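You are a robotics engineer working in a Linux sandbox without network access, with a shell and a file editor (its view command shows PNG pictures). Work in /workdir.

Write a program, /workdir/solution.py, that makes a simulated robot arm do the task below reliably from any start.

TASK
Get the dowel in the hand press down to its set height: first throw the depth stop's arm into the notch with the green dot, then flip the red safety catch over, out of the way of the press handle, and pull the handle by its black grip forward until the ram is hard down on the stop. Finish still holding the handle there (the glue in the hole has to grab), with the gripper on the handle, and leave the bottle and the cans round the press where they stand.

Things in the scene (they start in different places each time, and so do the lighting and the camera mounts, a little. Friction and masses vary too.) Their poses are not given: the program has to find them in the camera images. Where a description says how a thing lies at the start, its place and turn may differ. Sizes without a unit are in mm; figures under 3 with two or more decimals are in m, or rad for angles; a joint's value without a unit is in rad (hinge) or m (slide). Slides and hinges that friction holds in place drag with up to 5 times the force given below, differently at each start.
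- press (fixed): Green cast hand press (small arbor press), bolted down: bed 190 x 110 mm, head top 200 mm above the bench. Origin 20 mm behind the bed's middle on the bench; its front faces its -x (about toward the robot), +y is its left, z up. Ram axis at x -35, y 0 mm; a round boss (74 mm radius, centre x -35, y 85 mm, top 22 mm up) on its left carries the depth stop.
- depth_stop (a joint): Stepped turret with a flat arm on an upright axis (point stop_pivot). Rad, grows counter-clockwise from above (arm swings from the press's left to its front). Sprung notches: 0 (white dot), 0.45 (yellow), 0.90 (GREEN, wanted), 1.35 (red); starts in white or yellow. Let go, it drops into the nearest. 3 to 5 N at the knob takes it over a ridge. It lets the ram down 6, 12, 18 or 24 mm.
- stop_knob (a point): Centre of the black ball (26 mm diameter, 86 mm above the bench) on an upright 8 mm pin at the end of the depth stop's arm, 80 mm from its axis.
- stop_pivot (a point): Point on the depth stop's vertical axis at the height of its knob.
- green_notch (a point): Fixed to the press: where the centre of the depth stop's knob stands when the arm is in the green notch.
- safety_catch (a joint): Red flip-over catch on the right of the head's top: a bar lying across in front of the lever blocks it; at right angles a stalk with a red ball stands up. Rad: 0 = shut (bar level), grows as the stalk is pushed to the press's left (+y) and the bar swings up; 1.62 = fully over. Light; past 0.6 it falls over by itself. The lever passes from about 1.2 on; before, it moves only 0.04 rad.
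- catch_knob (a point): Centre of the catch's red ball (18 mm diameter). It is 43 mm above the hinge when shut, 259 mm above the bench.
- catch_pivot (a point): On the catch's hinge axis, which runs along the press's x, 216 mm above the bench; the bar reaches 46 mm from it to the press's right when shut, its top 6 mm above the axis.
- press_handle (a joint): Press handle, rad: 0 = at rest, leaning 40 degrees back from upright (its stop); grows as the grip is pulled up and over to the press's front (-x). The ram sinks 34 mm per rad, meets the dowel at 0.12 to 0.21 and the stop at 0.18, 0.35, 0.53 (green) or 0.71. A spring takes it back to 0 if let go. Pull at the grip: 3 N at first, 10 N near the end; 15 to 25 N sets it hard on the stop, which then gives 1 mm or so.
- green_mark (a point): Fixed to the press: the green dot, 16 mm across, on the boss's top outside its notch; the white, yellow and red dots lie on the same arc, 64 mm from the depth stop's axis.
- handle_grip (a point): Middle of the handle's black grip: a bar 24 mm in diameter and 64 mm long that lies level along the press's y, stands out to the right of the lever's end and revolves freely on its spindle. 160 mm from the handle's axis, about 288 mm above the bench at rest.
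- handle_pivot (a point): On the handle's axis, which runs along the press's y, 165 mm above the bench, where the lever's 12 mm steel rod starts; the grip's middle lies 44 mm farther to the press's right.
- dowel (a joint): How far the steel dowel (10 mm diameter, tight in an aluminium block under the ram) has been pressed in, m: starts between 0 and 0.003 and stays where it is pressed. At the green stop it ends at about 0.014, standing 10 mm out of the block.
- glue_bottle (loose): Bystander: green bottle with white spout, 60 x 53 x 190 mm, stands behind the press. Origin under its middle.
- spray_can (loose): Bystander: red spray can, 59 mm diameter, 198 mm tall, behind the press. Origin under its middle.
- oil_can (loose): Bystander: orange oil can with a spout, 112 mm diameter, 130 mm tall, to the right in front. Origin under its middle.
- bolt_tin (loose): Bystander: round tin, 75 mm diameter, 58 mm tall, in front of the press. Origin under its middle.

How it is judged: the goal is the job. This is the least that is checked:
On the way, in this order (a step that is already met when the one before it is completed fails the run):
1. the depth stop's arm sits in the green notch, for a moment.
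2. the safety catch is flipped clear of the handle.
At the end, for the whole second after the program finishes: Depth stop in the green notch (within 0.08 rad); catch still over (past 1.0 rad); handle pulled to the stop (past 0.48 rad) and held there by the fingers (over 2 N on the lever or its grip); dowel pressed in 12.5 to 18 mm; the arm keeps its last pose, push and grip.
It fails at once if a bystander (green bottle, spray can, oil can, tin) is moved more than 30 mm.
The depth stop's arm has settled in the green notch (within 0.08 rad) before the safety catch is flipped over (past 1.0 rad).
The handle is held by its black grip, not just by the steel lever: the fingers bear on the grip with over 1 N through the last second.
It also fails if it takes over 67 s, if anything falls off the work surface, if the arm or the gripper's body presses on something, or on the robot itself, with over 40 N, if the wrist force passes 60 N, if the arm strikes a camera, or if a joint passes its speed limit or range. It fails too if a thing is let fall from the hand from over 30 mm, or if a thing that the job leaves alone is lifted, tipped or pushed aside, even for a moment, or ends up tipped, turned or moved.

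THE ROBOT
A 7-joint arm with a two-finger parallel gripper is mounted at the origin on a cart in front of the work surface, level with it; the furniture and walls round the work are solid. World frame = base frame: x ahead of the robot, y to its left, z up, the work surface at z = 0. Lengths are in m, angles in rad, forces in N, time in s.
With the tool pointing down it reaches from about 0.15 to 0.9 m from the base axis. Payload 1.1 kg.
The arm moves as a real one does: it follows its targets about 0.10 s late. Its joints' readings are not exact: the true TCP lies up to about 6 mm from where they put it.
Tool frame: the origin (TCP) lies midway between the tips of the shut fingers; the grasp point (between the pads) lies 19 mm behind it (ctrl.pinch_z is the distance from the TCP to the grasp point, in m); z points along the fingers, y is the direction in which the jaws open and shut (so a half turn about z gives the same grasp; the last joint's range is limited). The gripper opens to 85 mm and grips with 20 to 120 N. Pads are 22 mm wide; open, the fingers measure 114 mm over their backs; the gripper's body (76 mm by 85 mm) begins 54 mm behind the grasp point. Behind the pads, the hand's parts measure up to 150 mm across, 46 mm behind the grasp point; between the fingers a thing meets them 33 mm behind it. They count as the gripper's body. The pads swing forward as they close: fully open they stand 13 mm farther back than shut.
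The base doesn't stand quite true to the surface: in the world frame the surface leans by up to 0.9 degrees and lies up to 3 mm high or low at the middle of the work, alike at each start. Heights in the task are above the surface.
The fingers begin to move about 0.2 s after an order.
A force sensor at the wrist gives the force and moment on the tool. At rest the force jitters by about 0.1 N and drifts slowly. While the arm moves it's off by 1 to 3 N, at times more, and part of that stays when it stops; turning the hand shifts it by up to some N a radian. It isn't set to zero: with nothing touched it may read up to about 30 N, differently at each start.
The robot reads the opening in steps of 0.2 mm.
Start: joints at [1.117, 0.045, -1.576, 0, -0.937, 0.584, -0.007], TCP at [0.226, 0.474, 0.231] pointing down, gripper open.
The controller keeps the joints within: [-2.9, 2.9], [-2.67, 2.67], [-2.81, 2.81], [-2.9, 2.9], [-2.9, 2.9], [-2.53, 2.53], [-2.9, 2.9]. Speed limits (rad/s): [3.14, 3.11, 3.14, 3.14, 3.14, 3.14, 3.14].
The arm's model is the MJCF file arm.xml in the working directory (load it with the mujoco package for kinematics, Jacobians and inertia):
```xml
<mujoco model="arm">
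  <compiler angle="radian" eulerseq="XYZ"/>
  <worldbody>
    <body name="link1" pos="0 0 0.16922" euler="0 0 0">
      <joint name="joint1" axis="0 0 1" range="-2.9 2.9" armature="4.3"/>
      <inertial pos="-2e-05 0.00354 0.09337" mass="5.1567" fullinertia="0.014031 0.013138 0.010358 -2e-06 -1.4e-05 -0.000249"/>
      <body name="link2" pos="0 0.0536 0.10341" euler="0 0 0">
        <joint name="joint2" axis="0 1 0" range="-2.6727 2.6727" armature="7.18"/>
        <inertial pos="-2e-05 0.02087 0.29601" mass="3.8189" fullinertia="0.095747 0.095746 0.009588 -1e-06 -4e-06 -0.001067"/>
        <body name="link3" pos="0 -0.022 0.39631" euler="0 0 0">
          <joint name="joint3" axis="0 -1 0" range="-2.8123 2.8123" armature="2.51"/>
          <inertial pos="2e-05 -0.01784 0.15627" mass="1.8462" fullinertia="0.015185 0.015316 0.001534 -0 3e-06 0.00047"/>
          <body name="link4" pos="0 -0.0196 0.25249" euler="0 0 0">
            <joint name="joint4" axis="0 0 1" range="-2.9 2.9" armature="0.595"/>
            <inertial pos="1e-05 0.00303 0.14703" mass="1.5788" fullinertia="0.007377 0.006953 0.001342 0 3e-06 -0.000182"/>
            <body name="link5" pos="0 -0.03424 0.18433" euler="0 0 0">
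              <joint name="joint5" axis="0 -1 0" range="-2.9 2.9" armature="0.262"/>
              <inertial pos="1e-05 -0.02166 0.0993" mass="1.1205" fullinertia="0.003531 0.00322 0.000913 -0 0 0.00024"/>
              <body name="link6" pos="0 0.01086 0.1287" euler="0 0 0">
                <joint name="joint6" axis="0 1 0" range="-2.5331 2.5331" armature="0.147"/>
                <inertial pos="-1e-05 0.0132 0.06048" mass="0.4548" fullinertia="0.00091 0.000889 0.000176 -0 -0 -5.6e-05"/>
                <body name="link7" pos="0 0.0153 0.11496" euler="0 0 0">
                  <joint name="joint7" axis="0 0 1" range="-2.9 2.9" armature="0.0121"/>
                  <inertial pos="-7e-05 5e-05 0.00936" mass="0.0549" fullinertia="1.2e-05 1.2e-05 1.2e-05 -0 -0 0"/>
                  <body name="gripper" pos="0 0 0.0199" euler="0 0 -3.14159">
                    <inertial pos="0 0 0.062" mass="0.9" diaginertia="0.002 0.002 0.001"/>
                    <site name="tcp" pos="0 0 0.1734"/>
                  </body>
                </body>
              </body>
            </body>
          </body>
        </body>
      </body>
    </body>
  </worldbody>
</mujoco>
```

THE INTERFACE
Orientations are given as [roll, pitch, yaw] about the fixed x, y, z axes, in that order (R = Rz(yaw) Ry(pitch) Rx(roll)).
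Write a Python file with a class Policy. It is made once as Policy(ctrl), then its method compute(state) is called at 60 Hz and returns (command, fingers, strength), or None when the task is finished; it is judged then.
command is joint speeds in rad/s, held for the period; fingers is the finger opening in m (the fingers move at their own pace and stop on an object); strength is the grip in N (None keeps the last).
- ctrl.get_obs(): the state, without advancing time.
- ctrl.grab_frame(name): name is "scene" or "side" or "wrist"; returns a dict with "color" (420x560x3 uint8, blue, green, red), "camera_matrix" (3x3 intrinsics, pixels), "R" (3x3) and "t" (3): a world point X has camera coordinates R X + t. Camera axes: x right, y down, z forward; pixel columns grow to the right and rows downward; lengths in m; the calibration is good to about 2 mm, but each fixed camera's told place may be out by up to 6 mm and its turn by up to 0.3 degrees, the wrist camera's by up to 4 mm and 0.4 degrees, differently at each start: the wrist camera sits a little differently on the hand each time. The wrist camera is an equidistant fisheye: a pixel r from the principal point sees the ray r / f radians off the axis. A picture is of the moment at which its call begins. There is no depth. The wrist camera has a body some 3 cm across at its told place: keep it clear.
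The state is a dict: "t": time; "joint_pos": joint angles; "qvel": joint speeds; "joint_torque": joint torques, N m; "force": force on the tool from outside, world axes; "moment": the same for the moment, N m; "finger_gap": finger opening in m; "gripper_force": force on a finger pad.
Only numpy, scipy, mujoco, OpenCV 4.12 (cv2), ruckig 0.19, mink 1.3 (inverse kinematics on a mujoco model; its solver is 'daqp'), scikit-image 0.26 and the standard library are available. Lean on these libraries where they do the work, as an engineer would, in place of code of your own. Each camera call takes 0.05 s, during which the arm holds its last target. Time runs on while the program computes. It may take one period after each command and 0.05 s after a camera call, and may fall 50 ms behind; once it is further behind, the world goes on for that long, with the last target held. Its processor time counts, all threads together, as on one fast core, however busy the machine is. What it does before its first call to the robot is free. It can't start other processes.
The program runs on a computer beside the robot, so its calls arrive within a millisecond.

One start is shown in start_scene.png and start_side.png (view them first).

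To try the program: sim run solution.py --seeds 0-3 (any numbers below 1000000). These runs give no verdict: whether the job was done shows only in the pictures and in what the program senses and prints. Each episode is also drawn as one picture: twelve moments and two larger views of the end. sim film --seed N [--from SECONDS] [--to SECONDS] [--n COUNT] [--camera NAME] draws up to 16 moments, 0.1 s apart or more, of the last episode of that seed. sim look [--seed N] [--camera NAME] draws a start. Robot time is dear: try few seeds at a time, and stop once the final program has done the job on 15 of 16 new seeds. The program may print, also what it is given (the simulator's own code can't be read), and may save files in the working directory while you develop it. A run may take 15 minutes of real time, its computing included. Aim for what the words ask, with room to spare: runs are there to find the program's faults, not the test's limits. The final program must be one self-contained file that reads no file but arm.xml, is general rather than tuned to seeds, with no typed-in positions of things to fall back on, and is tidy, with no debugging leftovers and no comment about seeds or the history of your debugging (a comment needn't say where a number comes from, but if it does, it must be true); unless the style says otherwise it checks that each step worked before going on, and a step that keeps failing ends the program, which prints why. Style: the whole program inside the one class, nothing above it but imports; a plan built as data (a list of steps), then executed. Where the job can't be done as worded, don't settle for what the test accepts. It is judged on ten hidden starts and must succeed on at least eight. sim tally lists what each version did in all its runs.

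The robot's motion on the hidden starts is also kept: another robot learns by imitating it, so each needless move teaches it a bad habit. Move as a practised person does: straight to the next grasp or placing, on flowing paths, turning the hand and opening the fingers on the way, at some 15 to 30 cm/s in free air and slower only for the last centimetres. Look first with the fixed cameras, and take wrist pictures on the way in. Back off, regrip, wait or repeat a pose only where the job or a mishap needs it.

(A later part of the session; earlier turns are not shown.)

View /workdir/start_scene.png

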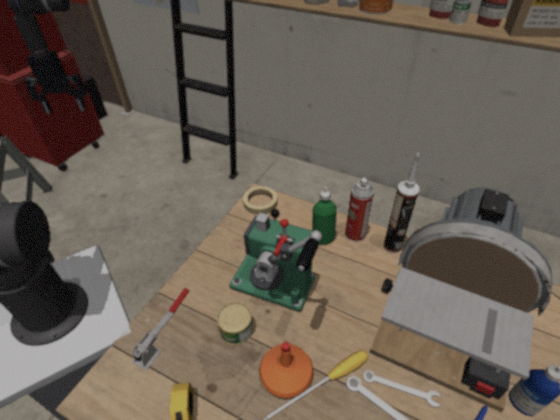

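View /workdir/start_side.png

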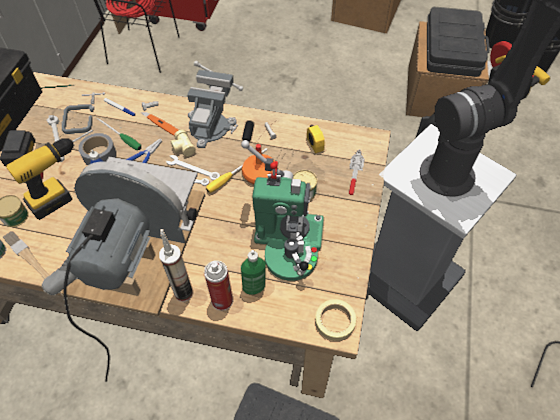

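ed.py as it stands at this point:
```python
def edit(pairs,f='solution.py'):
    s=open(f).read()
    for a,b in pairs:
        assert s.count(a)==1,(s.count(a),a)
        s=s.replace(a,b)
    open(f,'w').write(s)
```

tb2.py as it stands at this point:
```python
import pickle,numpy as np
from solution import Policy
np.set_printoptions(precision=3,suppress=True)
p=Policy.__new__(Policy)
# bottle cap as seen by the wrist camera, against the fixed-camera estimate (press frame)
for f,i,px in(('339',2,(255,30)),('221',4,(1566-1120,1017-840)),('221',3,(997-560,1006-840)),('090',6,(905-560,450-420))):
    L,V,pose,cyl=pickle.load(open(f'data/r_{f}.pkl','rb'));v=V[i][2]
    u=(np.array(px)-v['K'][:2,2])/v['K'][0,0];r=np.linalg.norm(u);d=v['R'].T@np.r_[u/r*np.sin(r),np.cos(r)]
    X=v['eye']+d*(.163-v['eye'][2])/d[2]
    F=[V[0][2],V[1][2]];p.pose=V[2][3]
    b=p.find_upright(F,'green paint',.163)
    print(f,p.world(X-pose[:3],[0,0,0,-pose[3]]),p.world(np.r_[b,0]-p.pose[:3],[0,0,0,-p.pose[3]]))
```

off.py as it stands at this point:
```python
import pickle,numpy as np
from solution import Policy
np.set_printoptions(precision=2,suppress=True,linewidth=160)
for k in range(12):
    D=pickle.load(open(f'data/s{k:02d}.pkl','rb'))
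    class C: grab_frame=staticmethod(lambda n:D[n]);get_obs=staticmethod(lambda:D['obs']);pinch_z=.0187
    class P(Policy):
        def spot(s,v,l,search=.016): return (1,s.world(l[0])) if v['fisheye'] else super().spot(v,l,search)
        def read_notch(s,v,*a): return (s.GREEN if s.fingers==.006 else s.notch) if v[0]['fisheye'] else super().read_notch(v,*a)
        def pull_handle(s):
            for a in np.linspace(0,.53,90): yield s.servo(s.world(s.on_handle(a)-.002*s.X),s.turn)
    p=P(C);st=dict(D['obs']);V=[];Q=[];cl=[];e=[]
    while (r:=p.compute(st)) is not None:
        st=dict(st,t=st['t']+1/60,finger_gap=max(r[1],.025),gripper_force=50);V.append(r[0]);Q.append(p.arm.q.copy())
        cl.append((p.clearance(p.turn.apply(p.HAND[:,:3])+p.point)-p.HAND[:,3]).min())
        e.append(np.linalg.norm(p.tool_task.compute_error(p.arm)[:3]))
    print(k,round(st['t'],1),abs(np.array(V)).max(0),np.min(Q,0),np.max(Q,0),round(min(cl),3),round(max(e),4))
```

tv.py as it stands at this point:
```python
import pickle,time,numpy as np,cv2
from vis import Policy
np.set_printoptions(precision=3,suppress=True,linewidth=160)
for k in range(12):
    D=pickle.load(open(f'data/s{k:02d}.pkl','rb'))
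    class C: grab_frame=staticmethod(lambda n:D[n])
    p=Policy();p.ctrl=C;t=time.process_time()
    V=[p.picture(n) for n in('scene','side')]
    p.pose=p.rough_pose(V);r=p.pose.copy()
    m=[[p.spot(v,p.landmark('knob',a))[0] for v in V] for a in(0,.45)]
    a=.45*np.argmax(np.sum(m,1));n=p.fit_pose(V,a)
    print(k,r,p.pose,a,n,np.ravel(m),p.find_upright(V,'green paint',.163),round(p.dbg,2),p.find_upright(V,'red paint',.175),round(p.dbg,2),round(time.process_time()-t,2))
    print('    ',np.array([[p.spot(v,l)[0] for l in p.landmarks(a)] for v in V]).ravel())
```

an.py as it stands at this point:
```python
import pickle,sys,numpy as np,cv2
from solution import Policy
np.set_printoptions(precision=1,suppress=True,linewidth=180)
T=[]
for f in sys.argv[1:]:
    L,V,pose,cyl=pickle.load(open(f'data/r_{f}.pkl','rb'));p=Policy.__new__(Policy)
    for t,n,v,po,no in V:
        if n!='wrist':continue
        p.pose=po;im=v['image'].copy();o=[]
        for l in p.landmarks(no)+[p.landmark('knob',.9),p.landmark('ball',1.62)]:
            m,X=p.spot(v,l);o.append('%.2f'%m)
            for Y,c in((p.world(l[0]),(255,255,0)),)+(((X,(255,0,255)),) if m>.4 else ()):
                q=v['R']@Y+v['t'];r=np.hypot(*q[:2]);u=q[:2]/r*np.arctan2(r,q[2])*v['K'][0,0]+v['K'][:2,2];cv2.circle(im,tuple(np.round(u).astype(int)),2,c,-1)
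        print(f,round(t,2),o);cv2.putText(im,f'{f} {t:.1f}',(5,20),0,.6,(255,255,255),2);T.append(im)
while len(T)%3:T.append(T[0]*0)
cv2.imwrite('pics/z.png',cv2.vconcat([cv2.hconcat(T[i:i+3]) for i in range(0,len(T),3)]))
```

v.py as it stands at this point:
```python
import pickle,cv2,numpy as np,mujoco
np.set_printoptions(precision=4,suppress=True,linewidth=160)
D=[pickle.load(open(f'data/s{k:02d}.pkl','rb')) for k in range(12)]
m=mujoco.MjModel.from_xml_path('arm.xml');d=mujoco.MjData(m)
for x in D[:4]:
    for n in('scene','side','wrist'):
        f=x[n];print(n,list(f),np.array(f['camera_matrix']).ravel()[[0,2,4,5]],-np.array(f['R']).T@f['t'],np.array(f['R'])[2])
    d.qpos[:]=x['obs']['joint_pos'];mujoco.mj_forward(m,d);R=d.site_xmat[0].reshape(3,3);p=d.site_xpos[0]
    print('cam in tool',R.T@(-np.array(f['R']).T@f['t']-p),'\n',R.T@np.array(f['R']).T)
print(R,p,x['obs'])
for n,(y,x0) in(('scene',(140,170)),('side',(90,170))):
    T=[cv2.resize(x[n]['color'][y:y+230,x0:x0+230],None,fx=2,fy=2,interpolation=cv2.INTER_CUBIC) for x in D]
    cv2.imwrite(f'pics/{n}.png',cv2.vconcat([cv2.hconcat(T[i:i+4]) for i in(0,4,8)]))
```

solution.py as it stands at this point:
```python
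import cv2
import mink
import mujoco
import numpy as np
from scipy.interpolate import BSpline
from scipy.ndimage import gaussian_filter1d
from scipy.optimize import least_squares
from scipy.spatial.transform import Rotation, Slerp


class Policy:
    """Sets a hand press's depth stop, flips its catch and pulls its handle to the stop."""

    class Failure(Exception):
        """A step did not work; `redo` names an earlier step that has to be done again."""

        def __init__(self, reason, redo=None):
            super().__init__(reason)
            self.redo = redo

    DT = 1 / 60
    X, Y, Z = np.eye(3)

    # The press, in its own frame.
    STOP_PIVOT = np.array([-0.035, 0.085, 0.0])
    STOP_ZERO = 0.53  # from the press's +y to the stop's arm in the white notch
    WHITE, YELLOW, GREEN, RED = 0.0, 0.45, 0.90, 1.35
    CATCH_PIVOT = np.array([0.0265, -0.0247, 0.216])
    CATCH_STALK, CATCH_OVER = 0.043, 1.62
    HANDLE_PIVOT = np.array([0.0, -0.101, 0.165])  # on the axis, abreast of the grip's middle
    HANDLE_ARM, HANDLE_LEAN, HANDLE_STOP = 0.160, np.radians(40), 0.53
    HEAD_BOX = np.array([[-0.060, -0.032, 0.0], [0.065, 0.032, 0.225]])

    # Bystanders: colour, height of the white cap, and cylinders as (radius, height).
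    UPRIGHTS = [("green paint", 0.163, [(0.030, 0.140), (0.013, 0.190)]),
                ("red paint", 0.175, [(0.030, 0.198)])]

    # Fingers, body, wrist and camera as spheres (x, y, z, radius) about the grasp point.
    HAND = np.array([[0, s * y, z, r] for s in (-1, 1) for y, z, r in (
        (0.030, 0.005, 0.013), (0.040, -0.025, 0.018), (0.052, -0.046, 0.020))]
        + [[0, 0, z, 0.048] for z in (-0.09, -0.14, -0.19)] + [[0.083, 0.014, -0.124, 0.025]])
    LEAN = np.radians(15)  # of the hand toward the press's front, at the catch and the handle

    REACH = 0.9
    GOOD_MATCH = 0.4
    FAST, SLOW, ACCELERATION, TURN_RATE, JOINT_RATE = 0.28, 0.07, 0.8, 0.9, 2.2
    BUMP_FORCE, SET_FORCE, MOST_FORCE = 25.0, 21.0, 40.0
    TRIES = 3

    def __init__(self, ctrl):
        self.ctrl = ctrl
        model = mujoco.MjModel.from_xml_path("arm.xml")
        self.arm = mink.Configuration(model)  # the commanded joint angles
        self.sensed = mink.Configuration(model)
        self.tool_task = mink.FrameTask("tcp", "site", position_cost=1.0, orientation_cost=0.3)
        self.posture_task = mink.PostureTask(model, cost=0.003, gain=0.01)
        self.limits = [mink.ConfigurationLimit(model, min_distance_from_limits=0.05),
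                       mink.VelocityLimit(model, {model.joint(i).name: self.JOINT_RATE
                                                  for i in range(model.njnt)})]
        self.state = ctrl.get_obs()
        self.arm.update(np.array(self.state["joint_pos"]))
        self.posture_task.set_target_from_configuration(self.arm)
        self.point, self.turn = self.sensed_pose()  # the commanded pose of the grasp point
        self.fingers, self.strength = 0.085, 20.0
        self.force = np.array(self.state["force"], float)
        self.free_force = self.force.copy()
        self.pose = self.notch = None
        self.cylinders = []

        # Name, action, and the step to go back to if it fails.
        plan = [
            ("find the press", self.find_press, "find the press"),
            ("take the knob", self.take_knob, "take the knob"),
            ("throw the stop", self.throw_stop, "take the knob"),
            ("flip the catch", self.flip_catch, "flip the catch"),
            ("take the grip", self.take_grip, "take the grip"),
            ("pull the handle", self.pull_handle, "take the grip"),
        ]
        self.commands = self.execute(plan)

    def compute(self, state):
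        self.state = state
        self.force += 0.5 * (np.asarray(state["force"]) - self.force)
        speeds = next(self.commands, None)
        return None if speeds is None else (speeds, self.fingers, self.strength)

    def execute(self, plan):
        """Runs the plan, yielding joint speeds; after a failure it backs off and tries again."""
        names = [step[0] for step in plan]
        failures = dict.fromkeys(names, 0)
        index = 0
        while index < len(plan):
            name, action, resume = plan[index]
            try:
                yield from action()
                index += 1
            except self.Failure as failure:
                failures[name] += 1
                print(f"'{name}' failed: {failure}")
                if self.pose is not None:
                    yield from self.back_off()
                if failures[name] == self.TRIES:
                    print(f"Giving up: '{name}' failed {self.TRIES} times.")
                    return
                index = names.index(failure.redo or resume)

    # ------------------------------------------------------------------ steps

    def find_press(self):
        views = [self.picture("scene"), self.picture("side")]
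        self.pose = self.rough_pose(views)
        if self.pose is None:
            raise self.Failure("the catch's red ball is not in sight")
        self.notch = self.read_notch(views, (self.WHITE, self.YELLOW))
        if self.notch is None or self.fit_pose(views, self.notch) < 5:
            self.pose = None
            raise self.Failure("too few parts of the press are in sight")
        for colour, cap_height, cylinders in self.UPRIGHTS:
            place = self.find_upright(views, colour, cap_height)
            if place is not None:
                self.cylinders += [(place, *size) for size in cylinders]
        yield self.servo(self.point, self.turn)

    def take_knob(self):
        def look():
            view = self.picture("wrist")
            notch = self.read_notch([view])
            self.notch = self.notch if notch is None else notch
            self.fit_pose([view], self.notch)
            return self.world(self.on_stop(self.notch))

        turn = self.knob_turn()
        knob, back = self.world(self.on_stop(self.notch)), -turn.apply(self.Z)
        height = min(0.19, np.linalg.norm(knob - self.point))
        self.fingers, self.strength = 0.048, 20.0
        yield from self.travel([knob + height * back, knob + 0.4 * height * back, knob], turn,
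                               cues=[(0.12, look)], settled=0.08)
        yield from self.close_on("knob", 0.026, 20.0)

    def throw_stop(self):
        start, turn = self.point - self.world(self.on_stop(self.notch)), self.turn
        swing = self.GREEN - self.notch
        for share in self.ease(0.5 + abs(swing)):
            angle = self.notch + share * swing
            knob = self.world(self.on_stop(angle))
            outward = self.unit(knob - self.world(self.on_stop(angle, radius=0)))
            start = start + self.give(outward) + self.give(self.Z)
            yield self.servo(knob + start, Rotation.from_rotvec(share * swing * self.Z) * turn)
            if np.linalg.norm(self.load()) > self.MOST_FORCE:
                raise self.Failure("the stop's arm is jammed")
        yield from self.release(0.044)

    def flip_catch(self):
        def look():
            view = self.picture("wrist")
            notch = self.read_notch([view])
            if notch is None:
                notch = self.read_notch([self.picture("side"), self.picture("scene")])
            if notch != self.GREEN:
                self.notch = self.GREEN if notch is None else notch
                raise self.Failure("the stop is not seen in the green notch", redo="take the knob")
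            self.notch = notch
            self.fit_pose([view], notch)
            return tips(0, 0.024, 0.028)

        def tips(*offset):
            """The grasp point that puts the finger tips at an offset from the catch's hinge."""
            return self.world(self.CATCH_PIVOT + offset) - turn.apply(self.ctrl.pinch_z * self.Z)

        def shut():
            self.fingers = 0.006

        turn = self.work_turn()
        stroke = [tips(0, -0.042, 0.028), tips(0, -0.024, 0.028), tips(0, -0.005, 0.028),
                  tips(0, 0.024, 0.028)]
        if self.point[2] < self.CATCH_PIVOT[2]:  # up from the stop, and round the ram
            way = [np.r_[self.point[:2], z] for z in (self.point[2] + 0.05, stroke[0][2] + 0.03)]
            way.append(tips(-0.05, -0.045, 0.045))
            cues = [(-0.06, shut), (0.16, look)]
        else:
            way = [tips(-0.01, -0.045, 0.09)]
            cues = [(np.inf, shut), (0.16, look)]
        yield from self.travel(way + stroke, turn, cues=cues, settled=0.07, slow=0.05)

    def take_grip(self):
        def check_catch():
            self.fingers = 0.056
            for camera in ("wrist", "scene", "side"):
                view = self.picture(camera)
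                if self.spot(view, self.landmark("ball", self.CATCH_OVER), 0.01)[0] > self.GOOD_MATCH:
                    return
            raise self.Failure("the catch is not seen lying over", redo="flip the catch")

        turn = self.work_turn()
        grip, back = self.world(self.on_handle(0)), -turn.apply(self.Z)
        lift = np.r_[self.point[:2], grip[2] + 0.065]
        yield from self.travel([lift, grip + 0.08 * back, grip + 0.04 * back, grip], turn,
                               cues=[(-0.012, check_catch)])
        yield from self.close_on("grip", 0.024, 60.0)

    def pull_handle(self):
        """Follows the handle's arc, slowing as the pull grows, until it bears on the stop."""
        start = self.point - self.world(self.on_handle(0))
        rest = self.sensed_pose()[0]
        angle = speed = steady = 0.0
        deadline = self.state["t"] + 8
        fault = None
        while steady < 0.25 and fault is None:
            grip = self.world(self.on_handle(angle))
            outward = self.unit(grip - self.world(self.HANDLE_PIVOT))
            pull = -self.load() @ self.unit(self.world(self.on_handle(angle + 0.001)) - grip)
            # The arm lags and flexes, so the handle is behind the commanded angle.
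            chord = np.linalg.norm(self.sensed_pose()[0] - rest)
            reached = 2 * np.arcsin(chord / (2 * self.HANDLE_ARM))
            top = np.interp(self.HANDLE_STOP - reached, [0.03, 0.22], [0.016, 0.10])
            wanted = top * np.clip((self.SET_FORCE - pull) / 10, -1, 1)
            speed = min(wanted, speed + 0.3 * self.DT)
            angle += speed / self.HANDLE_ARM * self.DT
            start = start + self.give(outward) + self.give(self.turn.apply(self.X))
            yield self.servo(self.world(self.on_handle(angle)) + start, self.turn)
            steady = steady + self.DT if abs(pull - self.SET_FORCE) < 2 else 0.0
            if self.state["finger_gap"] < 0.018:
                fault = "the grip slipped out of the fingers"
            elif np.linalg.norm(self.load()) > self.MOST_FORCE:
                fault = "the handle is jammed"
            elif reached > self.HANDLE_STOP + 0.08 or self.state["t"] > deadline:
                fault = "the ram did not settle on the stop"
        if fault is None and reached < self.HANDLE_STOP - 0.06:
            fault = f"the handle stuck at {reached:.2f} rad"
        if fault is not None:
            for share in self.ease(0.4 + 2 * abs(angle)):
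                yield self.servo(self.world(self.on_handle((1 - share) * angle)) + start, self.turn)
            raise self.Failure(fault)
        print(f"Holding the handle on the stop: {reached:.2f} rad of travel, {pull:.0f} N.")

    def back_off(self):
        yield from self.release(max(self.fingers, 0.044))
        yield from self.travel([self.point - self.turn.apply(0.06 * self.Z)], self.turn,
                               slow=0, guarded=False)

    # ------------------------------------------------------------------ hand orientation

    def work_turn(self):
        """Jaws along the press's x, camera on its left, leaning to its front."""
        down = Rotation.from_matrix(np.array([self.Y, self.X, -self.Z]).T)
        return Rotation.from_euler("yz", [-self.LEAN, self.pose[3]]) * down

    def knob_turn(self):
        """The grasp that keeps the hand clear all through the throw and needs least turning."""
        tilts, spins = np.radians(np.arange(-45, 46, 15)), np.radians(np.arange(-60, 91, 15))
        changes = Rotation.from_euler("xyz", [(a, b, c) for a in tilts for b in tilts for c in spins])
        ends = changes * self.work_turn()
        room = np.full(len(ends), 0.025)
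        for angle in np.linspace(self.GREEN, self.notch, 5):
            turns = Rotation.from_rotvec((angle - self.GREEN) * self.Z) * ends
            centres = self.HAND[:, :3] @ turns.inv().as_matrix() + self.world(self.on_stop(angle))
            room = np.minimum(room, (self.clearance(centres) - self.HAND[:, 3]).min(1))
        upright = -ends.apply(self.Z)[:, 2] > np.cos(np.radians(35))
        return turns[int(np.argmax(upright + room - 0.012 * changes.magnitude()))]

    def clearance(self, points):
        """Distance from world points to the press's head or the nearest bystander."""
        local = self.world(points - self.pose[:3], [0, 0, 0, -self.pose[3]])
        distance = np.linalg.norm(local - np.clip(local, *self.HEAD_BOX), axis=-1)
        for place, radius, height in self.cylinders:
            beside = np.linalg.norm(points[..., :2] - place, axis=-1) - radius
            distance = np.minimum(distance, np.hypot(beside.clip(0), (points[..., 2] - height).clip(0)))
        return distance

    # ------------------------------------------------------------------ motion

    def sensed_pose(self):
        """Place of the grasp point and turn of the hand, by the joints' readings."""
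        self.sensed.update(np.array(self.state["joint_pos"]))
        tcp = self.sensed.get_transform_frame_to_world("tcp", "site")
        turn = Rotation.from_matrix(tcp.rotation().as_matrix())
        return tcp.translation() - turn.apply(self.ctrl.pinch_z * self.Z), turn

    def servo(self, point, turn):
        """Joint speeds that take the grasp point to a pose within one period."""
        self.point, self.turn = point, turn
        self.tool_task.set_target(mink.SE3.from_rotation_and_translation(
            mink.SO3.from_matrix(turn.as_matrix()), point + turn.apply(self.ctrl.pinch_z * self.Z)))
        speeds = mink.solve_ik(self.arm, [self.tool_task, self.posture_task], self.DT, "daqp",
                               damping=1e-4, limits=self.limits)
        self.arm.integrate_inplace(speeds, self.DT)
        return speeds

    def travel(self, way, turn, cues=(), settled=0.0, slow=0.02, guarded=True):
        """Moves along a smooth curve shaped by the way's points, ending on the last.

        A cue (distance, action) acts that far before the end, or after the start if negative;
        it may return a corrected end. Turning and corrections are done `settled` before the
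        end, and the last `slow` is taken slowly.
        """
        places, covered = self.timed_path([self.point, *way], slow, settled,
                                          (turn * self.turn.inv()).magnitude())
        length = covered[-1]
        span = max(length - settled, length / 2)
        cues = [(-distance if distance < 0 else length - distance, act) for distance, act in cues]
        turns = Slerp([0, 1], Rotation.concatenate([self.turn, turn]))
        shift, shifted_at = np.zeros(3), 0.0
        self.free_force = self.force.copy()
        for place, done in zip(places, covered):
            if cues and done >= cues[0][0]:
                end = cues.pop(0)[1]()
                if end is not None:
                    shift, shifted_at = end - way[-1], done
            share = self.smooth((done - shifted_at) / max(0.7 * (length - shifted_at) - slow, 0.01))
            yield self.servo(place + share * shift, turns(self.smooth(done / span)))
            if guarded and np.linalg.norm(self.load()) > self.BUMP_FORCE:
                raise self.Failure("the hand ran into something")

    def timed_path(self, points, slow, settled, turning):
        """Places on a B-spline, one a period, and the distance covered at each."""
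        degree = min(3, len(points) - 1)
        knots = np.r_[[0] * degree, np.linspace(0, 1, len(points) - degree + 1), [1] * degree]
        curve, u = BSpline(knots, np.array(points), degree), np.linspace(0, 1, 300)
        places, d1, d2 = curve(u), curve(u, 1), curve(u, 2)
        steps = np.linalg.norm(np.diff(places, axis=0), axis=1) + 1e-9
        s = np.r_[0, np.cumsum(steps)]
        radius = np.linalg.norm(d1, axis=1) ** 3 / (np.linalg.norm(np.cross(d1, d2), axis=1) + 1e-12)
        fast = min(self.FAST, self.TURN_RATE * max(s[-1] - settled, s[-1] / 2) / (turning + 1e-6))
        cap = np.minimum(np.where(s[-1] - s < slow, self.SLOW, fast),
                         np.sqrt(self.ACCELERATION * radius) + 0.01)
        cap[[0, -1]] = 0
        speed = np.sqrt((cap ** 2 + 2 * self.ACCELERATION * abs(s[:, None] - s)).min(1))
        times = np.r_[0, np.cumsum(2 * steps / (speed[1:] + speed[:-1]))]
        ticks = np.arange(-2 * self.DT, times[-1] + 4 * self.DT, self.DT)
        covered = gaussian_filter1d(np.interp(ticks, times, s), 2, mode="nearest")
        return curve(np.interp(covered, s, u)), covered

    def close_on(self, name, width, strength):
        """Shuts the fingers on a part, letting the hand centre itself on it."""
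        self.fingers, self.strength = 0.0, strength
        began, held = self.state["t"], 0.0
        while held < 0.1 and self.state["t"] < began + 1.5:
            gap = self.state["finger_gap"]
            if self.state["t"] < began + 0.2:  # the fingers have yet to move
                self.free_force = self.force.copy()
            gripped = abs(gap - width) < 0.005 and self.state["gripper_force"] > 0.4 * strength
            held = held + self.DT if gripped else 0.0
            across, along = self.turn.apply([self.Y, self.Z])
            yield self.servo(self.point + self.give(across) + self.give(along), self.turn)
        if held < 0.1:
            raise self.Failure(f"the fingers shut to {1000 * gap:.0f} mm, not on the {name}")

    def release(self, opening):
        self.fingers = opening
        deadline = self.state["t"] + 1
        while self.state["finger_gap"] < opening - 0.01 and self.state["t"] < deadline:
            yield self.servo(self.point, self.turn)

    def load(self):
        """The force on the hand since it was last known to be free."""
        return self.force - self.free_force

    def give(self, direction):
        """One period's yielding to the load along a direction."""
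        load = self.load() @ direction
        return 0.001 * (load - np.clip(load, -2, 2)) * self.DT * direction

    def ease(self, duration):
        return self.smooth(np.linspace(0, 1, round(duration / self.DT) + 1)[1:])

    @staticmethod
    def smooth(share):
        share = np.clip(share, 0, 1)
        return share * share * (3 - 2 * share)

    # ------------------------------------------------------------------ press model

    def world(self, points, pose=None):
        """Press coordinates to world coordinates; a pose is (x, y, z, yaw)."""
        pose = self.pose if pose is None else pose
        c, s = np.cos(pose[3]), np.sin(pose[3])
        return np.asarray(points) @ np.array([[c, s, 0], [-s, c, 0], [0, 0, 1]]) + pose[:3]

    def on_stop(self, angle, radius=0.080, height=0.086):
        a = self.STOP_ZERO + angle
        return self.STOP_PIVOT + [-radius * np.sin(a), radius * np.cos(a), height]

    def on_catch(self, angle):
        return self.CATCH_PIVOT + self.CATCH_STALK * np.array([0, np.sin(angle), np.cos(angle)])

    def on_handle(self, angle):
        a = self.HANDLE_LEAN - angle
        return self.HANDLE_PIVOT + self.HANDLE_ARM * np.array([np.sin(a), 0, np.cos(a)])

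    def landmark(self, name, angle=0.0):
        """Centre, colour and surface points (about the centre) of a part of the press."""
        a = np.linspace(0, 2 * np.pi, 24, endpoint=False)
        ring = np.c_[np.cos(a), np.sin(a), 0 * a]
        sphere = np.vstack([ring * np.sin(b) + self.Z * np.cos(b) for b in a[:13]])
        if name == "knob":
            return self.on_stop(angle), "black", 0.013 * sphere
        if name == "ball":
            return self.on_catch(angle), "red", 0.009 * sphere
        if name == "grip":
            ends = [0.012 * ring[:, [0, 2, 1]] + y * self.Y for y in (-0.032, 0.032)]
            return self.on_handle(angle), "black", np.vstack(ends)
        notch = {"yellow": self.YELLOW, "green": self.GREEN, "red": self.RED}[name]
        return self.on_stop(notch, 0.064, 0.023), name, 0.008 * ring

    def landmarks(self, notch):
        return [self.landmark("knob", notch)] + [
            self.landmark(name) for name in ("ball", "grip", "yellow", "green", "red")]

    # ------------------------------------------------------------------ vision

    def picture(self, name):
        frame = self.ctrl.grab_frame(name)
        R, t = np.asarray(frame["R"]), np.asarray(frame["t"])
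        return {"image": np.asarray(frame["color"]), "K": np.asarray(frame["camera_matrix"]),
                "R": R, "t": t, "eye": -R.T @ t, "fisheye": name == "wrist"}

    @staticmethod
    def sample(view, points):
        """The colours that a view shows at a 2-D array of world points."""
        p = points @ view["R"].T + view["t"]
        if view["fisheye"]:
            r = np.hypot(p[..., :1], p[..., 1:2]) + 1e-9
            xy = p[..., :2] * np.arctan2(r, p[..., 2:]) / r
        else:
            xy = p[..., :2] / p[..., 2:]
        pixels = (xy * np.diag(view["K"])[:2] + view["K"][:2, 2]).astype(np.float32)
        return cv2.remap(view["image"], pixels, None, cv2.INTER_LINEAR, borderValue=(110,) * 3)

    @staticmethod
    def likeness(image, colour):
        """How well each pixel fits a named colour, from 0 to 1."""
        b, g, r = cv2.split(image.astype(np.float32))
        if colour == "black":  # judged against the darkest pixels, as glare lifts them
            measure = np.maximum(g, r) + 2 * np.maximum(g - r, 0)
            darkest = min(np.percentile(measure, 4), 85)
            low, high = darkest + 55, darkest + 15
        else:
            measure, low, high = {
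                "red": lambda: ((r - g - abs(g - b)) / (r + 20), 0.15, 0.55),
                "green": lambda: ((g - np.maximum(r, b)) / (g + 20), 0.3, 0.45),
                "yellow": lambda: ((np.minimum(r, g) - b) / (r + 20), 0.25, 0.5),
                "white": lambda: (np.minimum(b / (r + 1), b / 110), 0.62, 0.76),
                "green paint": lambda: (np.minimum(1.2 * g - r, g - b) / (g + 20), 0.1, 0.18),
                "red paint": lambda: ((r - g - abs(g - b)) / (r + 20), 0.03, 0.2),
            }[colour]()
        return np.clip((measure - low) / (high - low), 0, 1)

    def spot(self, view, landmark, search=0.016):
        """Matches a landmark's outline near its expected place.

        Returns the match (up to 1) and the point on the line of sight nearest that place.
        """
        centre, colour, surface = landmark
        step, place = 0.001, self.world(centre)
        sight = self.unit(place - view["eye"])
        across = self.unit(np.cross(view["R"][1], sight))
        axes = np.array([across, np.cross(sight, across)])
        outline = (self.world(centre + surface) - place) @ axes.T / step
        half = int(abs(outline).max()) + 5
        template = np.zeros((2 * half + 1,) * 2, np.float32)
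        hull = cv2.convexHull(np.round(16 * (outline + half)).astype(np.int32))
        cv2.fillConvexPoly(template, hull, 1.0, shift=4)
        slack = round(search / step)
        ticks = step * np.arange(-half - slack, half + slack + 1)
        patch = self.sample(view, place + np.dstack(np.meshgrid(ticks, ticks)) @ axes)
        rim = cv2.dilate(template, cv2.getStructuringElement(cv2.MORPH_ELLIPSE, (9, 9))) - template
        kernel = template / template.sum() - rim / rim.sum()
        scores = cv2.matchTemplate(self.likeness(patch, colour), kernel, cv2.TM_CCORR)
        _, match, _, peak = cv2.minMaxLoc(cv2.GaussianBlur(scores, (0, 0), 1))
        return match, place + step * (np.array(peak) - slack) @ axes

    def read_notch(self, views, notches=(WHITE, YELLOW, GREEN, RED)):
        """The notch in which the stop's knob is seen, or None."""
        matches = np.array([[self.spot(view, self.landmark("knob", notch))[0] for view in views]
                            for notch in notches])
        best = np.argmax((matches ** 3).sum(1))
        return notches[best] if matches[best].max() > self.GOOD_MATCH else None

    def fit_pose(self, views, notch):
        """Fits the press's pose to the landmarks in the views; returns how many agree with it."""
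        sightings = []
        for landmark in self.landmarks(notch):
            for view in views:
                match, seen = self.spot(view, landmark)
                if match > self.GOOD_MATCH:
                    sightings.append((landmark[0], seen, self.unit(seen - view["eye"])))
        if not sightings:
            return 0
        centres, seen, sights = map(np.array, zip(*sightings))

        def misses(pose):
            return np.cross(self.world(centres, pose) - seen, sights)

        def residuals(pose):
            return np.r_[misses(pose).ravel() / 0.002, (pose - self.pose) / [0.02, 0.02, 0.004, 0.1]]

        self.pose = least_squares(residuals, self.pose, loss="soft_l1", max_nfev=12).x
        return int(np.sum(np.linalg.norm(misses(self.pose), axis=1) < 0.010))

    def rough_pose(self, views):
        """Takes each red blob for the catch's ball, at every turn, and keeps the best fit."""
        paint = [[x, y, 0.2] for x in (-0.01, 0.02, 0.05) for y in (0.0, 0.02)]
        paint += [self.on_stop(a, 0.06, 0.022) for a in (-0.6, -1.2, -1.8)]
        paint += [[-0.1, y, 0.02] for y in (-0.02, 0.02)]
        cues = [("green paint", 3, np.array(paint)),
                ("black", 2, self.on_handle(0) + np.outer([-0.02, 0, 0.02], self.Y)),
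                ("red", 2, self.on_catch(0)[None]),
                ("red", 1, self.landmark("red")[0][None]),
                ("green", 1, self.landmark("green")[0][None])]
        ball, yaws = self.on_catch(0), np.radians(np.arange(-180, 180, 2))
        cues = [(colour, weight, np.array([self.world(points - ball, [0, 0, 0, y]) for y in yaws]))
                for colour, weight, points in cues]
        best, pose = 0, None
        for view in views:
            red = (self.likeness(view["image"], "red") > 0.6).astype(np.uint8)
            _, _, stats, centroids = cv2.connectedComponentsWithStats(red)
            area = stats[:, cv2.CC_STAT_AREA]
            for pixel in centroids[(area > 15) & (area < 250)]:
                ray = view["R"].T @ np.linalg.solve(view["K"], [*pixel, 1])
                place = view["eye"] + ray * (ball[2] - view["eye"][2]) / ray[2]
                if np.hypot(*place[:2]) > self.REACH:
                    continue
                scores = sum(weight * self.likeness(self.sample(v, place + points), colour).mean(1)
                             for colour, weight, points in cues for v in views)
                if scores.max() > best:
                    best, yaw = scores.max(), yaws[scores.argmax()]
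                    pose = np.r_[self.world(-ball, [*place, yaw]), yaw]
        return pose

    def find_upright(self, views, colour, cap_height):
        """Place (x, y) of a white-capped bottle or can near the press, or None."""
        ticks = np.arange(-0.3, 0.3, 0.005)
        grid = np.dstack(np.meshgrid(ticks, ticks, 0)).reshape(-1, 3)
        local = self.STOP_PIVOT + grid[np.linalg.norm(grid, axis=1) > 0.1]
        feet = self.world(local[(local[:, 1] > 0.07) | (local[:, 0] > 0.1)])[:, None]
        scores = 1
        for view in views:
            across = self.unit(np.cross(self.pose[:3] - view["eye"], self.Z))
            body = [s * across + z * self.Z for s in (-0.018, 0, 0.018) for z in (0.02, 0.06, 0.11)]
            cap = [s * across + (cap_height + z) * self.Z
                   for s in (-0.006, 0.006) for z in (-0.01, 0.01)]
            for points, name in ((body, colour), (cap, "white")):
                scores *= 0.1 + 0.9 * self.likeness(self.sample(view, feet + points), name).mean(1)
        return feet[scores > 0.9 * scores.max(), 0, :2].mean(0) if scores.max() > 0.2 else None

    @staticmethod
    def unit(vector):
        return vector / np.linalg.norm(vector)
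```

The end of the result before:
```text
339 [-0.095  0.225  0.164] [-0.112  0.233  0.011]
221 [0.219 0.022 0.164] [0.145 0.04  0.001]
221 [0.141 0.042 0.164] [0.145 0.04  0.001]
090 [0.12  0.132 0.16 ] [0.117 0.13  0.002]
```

```bash
cd /workdir; python - <<'E'
from ed import edit
edit([
("[0.0265, -0.0247, 0.216]","[0.026, -0.025, 0.216]"),
('''        self.notch = self.read_notch(views, (self.WHITE, self.YELLOW))
        if self.notch is None or self.fit_pose(views, self.notch) < 5:
''','''        agreeing = self.fit_pose(views, ("ball", "grip", *self.DOTS))
        self.notch = self.read_notch(views, (self.WHITE, self.YELLOW))
        if self.notch is None or agreeing < 4:
'''),
('''        yield self.servo(self.point, self.turn)

    def take_knob''','''        self.pose[2] = np.clip(self.pose[2], -0.003, 0.003)  # any more is the cameras' error
        yield self.servo(self.point, self.turn)

    def take_knob'''),
('''            notch = self.read_notch([view])
            self.notch = self.notch if notch is None else notch
            self.fit_pose([view], self.notch)
''','''            self.fit_pose([view], self.DOTS, search=0.022)
            notch = self.read_notch([view])
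            self.notch = self.notch if notch is None else notch
            self.fit_pose([view], ("knob", *self.DOTS))
'''),
("self.fit_pose([view], notch)",'self.fit_pose([view], ("ball", "knob", *self.DOTS))'),
("    CATCH_PIVOT =",'    DOTS = ("yellow", "green", "red")\n    CATCH_PIVOT ='),
('''    def landmarks(self, notch):
        return [self.landmark("knob", notch)] + [
            self.landmark(name) for name in ("ball", "grip", "yellow", "green", "red")]

''',''),
('''    def fit_pose(self, views, notch):
        """Fits the press's pose to the landmarks in the views; returns how many agree with it."""''','''    def fit_pose(self, views, names, search=0.016):
        """Fits the press's pose to the named landmarks; returns how many sightings agree."""'''),
('''        for landmark in self.landmarks(notch):
''','''        for name in names:
            landmark = self.landmark(name, self.notch if name == "knob" else 0.0)
'''),
("self.spot(view, landmark)\n","self.spot(view, landmark, search)\n"),
("(-0.06, shut), (0.16, look)","(-0.06, shut), (0.145, look)"),("(np.inf, shut), (0.16, look)","(np.inf, shut), (0.145, look)"),
('''            cap = [s * across''','''            body += [s * across + 0.135 * self.Z for s in (-0.008, 0, 0.008)]
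            cap = [s * across'''),
('''        for share in self.ease(0.5 + abs(swing)):
''','''        lean = np.arccos(-turn.apply(self.Z)[2].clip(-1, 1))  # a leaning wrist has farther to go
        for share in self.ease((0.5 + abs(swing)) * (1 + 1.8 * max(lean - self.LEAN, 0))):
            if share > 0.97:
                self.fingers = self.KNOB_OPENING
'''),
("self.release(0.044)","self.release(self.KNOB_OPENING)"),("max(self.fingers, 0.044)","max(self.fingers, self.KNOB_OPENING)"),
("self.fingers, self.strength = 0.048, 20.0","self.fingers, self.strength = self.KNOB_OPENING, 20.0"),
("self.fingers = 0.056","self.fingers, self.strength = self.GRIP_OPENING, 60.0"),
("    REACH = 0.9","    KNOB_OPENING, GRIP_OPENING = 0.048, 0.056\n    REACH = 0.9"),
("cues=[(0.12, look)]","cues=[(0.12, look), (0.005, self.start_closing)]"),
("cues=[(-0.012, check_catch)]","cues=[(-0.012, check_catch), (0.005, self.start_closing)]"),
('"knob", 0.026, 20.0','"knob", 0.026'),('"grip", 0.024, 60.0','"grip", 0.024'),
('''    def close_on(self, name, width, strength):
        """Shuts the fingers on a part, letting the hand centre itself on it."""
        self.fingers, self.strength = 0.0, strength
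''','''    def start_closing(self):
        self.fingers = 0.0

    def close_on(self, name, width):
        """Lets the hand centre itself on a part while the fingers shut on it."""
'''),
('''if self.state["t"] < began + 0.2:  # the fingers have yet to move''','''if gap > width + 0.016:  # nothing is touched yet'''),
("0.4 * strength","0.4 * self.strength"),
])
edit([("p.landmarks(no)+","[p.landmark('knob',no)]+[p.landmark(n) for n in ('ball',*p.DOTS)]+")],'an.py')
E
python tb2.py; python off.py | cut -c1-50,130-; cat > tv.py <<'E'
import pickle,numpy as np
from solution import Policy
np.set_printoptions(precision=3,suppress=True,linewidth=160)
for k in range(12):
    D=pickle.load(open(f'data/s{k:02d}.pkl','rb'))
    class C: grab_frame=staticmethod(lambda n:D[n]);get_obs=staticmethod(lambda:D['obs']);pinch_z=.0187
    p=Policy(C);p.compute(D['obs']);print(k,p.pose,p.notch,[c[0] for c in p.cylinders[1:]],p.fit_pose([p.picture('scene'),p.picture('side')],('ball','grip',*p.DOTS)))
E
python tv.py; cat solution.py dbg_tail.txt > dbg.py; sim run dbg.py --seeds 2,7,10,11
```

```text
339 [-0.095  0.225  0.164] [-0.107  0.228  0.011]
221 [0.219 0.022 0.164] [0.145 0.04  0.001]
221 [0.141 0.042 0.164] [0.145 0.04  0.001]
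090 [0.12  0.132 0.16 ] [0.118 0.133 0.002]
0 10.1 [0.61 0.38 0.45 0.18 0.26 0.35 0.86] [-0.5 1] 0.011 0.0
1 10.5 [0.71 0.53 0.55 0.3  0.33 0.38 1.37] [-0.747] 0.011 0.0
2 11.6 [0.46 0.47 0.48 0.58 0.32 0.55 1.31] [-0.656] 0.009 0.0
3 10.6 [0.67 0.36 0.42 0.15 0.26 0.32 0.87] [-0.5 5] 0.011 0.0
4 9.8 [0.67 0.59 0.59 0.34 0.35 0.39 1.25] [-0.51 ] 0.011 0.0
5 10.8 [0.6  0.39 0.45 0.14 0.24 0.31 0.86] [-0.5 7] 0.011 0.0
6 10.1 [0.79 0.39 0.48 0.19 0.31 0.35 0.87] [-0.7  ] 0.011 0.0
7 11.2 [0.61 0.35 0.5  0.28 0.34 0.51 0.76] [-0.569] 0.011 0.0
8 9.9 [0.7  0.38 0.47 0.2  0.28 0.35 0.87] [-0.51 ] 0.011 0.0
9 10.2 [0.7  0.39 0.48 0.18 0.29 0.35 0.91] [-0.671] 0.011 0.0
10 9.9 [0.72 0.39 0.48 0.2  0.29 0.35 0.91] [-0.541] 0.011 0.0
11 11.3 [0.56 0.42 0.6  0.5  0.37 0.57 1.15] [-0.651] 0.011 0.0
0 [ 0.577 -0.199 -0.002 -0.708] 0.45 [array([ 0.754, -0.173]), array([ 0.728, -0.272])] 7
1 [ 0.459 -0.259 -0.002 -0.509] 0.0 [array([ 0.727, -0.117]), array([ 0.739, -0.275])] 8
2 [ 0.558 -0.313 -0.003 -1.271] 0.0 [array([ 0.744, -0.141]), array([ 0.775, -0.219])] 7
3 [ 0.506 -0.171 -0.003 -1.019] 0.0 [array([ 0.703, -0.138]), array([ 0.731, -0.282])] 7
4 [ 0.532 -0.153 -0.001 -0.099] 0.45 [array([ 0.68 , -0.127]), array([ 0.77 , -0.214])] 8
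5 [ 0.537 -0.196 -0.002 -1.103] 0.0 [array([ 0.729, -0.155]), array([ 0.727, -0.24 ])] 7
6 [ 0.445 -0.237 -0.003 -0.849] 0.45 [array([ 0.722, -0.114]), array([ 0.712, -0.235])] 6
7 [ 0.494 -0.207 -0.003 -1.211] 0.0 [array([ 0.726, -0.12 ]), array([ 0.772, -0.222])] 8
8 [ 0.522 -0.175  0.003 -0.677] 0.45 [array([ 0.713, -0.153]), array([ 0.745, -0.248])] 7
9 [ 0.489 -0.256 -0.003 -0.773] 0.45 [array([ 0.675, -0.151]), array([ 0.717, -0.227])] 6
10 [ 0.513 -0.183  0.001 -0.638] 0.45 [array([ 0.694, -0.107]), array([ 0.766, -0.18 ])] 9
11 [ 0.539 -0.283 -0.003 -0.783] 0.0 [array([ 0.708, -0.12 ]), array([ 0.749, -0.27 ])] 8
seed 2: ran (14.1 s)
  peaks (forces smoothed over 0.04 s; joint_speed as a share of its limit): {'wrist_N': 20.61, 'joint_speed': 0.4}
  printed:
    fit t=0.00 7 [ 0.558  -0.3127 -0.0114 -1.2707] d [-0.007  -0.0053 -0.0114 -0.0141] None
    knob turn x,z [ 0.9668 -0.0643  0.2473] [ 0.2103 -0.349  -0.9132]
    fit t=2.98 3 [ 0.5493 -0.3228 -0.0028 -1.2631] d [-0.0087 -0.0101  0.0002  0.0076] 0.0
    fit t=2.98 4 [ 0.5466 -0.322  -0.0028 -1.2852] d [-0.0027  0.0009 -0.     -0.0221] 0.0
    fit t=7.37 4 [ 0.5472 -0.3244 -0.0005 -1.2734] d [ 0.0007 -0.0025  0.0023  0.0119] 0.9
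    Holding the handle on the stop: 0.54 rad of travel, 20 N.
    data/r_339.pkl
seed 7: ran (13.55 s)
  peaks (forces smoothed over 0.04 s; joint_speed as a share of its limit): {'wrist_N': 21.53, 'joint_speed': 0.24}
  printed:
    fit t=0.00 8 [ 0.4939 -0.2073 -0.0027 -1.2114] d [ 0.0016  0.0038 -0.0027  0.0103] None
    knob turn x,z [ 0.8376 -0.4897  0.2423] [ 0.0203 -0.4153 -0.9095]
    fit t=2.53 3 [ 0.4955 -0.2089 -0.0024 -1.2025] d [ 0.0016 -0.0015  0.0002  0.0089] 0.0
    fit t=2.53 4 [ 0.4955 -0.2089 -0.0024 -1.2025] d [0. 0. 0. 0.] 0.0
    fit t=6.88 4 [ 0.4937 -0.21   -0.0003 -1.198 ] d [-0.0018 -0.0011  0.0022  0.0045] 0.9
    Holding the handle on the stop: 0.54 rad of travel, 21 N.
    data/r_190.pkl
seed 10: ran (12.47 s)
  peaks (forces smoothed over 0.04 s; joint_speed as a share of its limit): {'wrist_N': 20.96, 'joint_speed': 0.28}
  printed:
    fit t=0.00 9 [ 0.5127 -0.183   0.0007 -0.6381] d [-0.0015  0.0013  0.0007 -0.0098] None
    knob turn x,z [ 0.8857  0.4642 -0.    ] [ 0.1201 -0.2292 -0.9659]
    fit t=2.17 2 [ 0.5087 -0.1875  0.0012 -0.6541] d [-0.004  -0.0045  0.0004 -0.016 ] 0.45
    fit t=2.17 3 [ 0.5091 -0.1879  0.0015 -0.643 ] d [ 0.0004 -0.0004  0.0003  0.0111] 0.45
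    fit t=5.75 4 [ 0.5074 -0.1925 -0.0009 -0.6359] d [-0.0016 -0.0046 -0.0024  0.007 ] 0.9
    Holding the handle on the stop: 0.54 rad of travel, 21 N.
    data/r_936.pkl
seed 11: ran (13.88 s)
  peaks (forces smoothed over 0.04 s; joint_speed as a share of its limit): {'wrist_N': 21.14, 'joint_speed': 0.35}
  printed:
    fit t=0.00 8 [ 0.5387 -0.2832 -0.0053 -0.7829] d [-0.0105 -0.0014 -0.0053  0.0199] None
    knob turn x,z [ 0.9788 -0.0931  0.1826] [ 0.1226 -0.4481 -0.8855]
    fit t=2.58 3 [ 0.5372 -0.2864 -0.0028 -0.7822] d [-0.0016 -0.0032  0.0002  0.0007] 0.0
    fit t=2.58 4 [ 0.5365 -0.2869 -0.0032 -0.7839] d [-0.0006 -0.0005 -0.0004 -0.0017] 0.0
    fit t=7.05 4 [ 0.5364 -0.2902 -0.0013 -0.7833] d [-0.0001 -0.0033  0.0019  0.0006] 0.9
    Holding the handle on the stop: 0.54 rad of travel, 21 N.
    data/r_183.pkl
seed 2 drawn, picture: /workdir/pics/film_22_2.png
seed 7 drawn, picture: /workdir/pics/film_22_7.png
seed 10 drawn, picture: /workdir/pics/film_22_10.png
seed 11 drawn, picture: /workdir/pics/film_22_11.png
4 run
```

```bash
cd /workdir; python - <<'E'
import pickle,numpy as np
for f in '339 190 936 183'.split():
    L=pickle.load(open(f'data/r_{f}.pkl','rb'))[0];import itertools
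    print(f,[(k,round(float(max(np.linalg.norm(s['load']) for s in g)),1)) for k,g in itertools.groupby(L,lambda s:s['fing'])])
E
cat dbg.py - > inj.py <<'E'
B2=Policy
class Policy(B2):
    n=[0,0,0]
    def throw_stop(s):
        s.n[0]+=1
        if s.n[0]==1: s.GREEN=.45
        yield from super().throw_stop()
        s.GREEN=.9
    def flip_catch(s):
        s.n[1]+=1
        if s.n[1]==2: s.CATCH_PIVOT=B2.CATCH_PIVOT+[0,0,.035]
        try: yield from super().flip_catch()
        finally: s.CATCH_PIVOT=B2.CATCH_PIVOT
    def take_grip(s):
        s.n[2]+=1
        if s.n[2]==2: s.HANDLE_PIVOT=B2.HANDLE_PIVOT+[-.012,0,.045]
        try: yield from super().take_grip()
        finally: s.HANDLE_PIVOT=B2.HANDLE_PIVOT
E
sim run inj.py --seeds 3
```

View /workdir/pics/film_22_2.png

```text
339 [(0.085, 0.0), (0.048, 3.0), (0.0, 14.8), (0.048, 3.5), (0.006, 2.9), (0.056, 2.8), (0.0, 20.5)]
190 [(0.085, 0.0), (0.048, 3.6), (0.0, 15.0), (0.048, 7.7), (0.006, 3.4), (0.056, 2.0), (0.0, 22.2)]
936 [(0.085, 0.0), (0.048, 2.1), (0.0, 20.5), (0.048, 7.5), (0.006, 2.5), (0.056, 2.6), (0.0, 21.0)]
183 [(0.085, 0.0), (0.048, 2.5), (0.0, 20.9), (0.048, 8.0), (0.006, 2.9), (0.056, 2.7), (0.0, 21.2)]
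seed 3: stopped at 15.10 s: the arm or the gripper's body pressed on something with over 40 N (gripper body on grip_sleeve_c0) (15.1 s)
  peaks (forces smoothed over 0.04 s; joint_speed as a share of its limit): {'wrist_N': 12.61, 'joint_speed': 0.33}
  printed:
    fit t=0.00 7 [ 0.5059 -0.1714 -0.0026 -1.0191] d [-0.0002  0.0003 -0.0026  0.0281] None
    knob turn x,z [ 0.94   -0.3413  0.    ] [-0.0883 -0.2433 -0.9659]
    fit t=2.38 3 [ 0.5055 -0.1724 -0.0026 -1.019 ] d [-0.0003 -0.001   0.      0.0001] 0.0
    fit t=2.38 4 [ 0.5052 -0.1728 -0.0024 -1.0203] d [-0.0003 -0.0004  0.0002 -0.0014] 0.0
    'flip the catch' failed: the stop is not seen in the green notch
    knob turn x,z [0.995  0.1003 0.    ] [ 0.026  -0.2575 -0.9659]
    fit t=8.20 2 [ 0.5057 -0.1731 -0.0025 -1.0123] d [ 0.0004 -0.0002 -0.0001  0.008 ] 0.45
    fit t=8.20 3 [ 0.5053 -0.1731 -0.0025 -1.0126] d [-0.0004 -0.     -0.     -0.0003] 0.45
    fit t=11.92 4 [ 0.507  -0.1709 -0.0229 -1.0084] d [ 0.0018  0.0022 -0.0203  0.0042] 0.9
seed 3 drawn, picture: /workdir/pics/film_23_3.png
1 run
```

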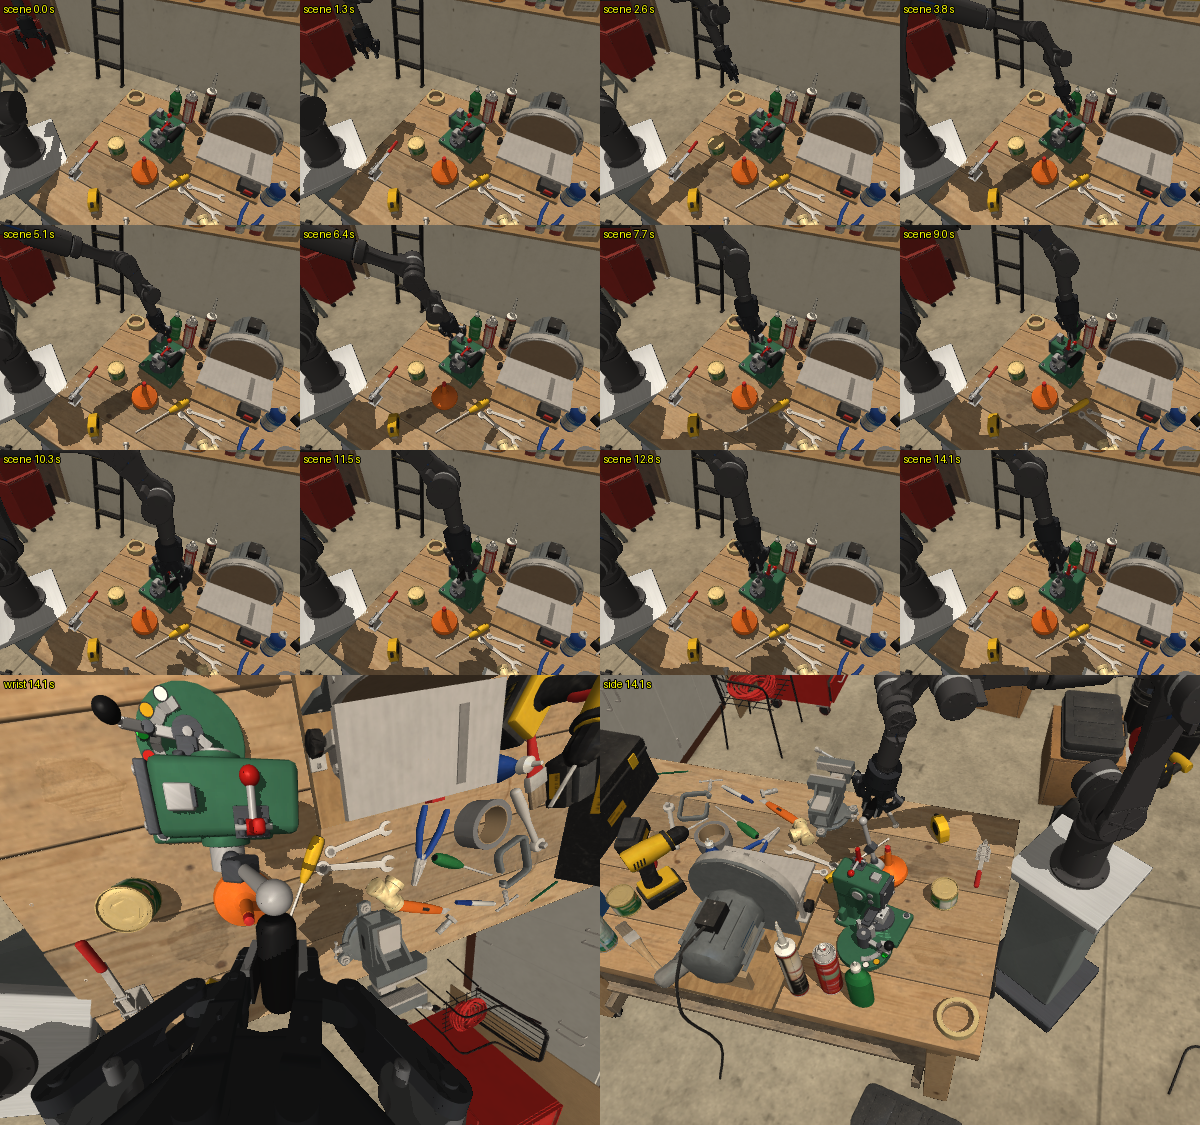

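```bash
cd /workdir; python - <<'E'
from ed import edit
edit([
('''names, search=0.016):
        """Fits the press's pose to the named landmarks; returns how many sightings agree."""''','''names, search=0.016, height=0.006):
        """Fits the press's pose to the named landmarks; returns how many sightings agree.

        The press's foot is kept within `height` of the work surface.
        """'''),
('''        self.pose = least_squares(residuals, self.pose, loss="soft_l1", max_nfev=12).x
''','''        limit = np.array([np.inf, np.inf, height, np.inf])
        self.pose = least_squares(residuals, self.pose, bounds=(-limit, limit), loss="soft_l1",
                                  max_nfev=15).x
'''),
('("ball", "grip", *self.DOTS))','("ball", "grip", *self.DOTS), height=0.015)'),
])
E
cat solution.py dbg_tail.txt > dbg.py; cat dbg.py - > inj.py <<'E'
B2=Policy
class Policy(B2):
    n=0
    def travel(s,way,turn,cues=(),**k):
        s.n+=1;print('travel',s.n,round(s.state['t'],1))
        if s.n==2: way=[w+[0,0,.035] for w in way];cues=cues[:1];s.notch=.9
        if s.n==6: way=way[:2]+[way[2]+[0,0,.005]]
        yield from super().travel(way,turn,cues,**k)
E
sim run inj.py --seeds 3
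```

```text
seed 3: ran (19.88 s)
  peaks (forces smoothed over 0.04 s; joint_speed as a share of its limit): {'wrist_N': 21.25, 'joint_speed': 0.27}
  printed:
    fit t=0.00 7 [ 0.5059 -0.1714 -0.0026 -1.0191] d [-0.0002  0.0003 -0.0026  0.0281] None
    knob turn x,z [ 0.94   -0.3413  0.    ] [-0.0883 -0.2433 -0.9659]
    travel 1 0.1
    fit t=2.38 3 [ 0.5055 -0.1724 -0.0026 -1.019 ] d [-0.0003 -0.001   0.      0.0001] 0.0
    fit t=2.38 4 [ 0.5052 -0.1728 -0.0024 -1.0203] d [-0.0003 -0.0004  0.0002 -0.0014] 0.0
    travel 2 5.2
    travel 3 7.9
    'take the grip' failed: the catch is not seen lying over
    travel 4 8.7
    travel 5 9.4
    fit t=9.77 4 [ 0.5051 -0.1724  0.001  -1.0168] d [-0.0001  0.0004  0.0034  0.0035] 0.9
    travel 6 11.1
    'take the grip' failed: the fingers shut to 0 mm, not on the grip
    travel 7 14.4
    travel 8 15.1
    Holding the handle on the stop: 0.54 rad of travel, 21 N.
    data/r_848.pkl
seed 3 drawn, picture: /workdir/pics/film_24_3.png
1 run
```

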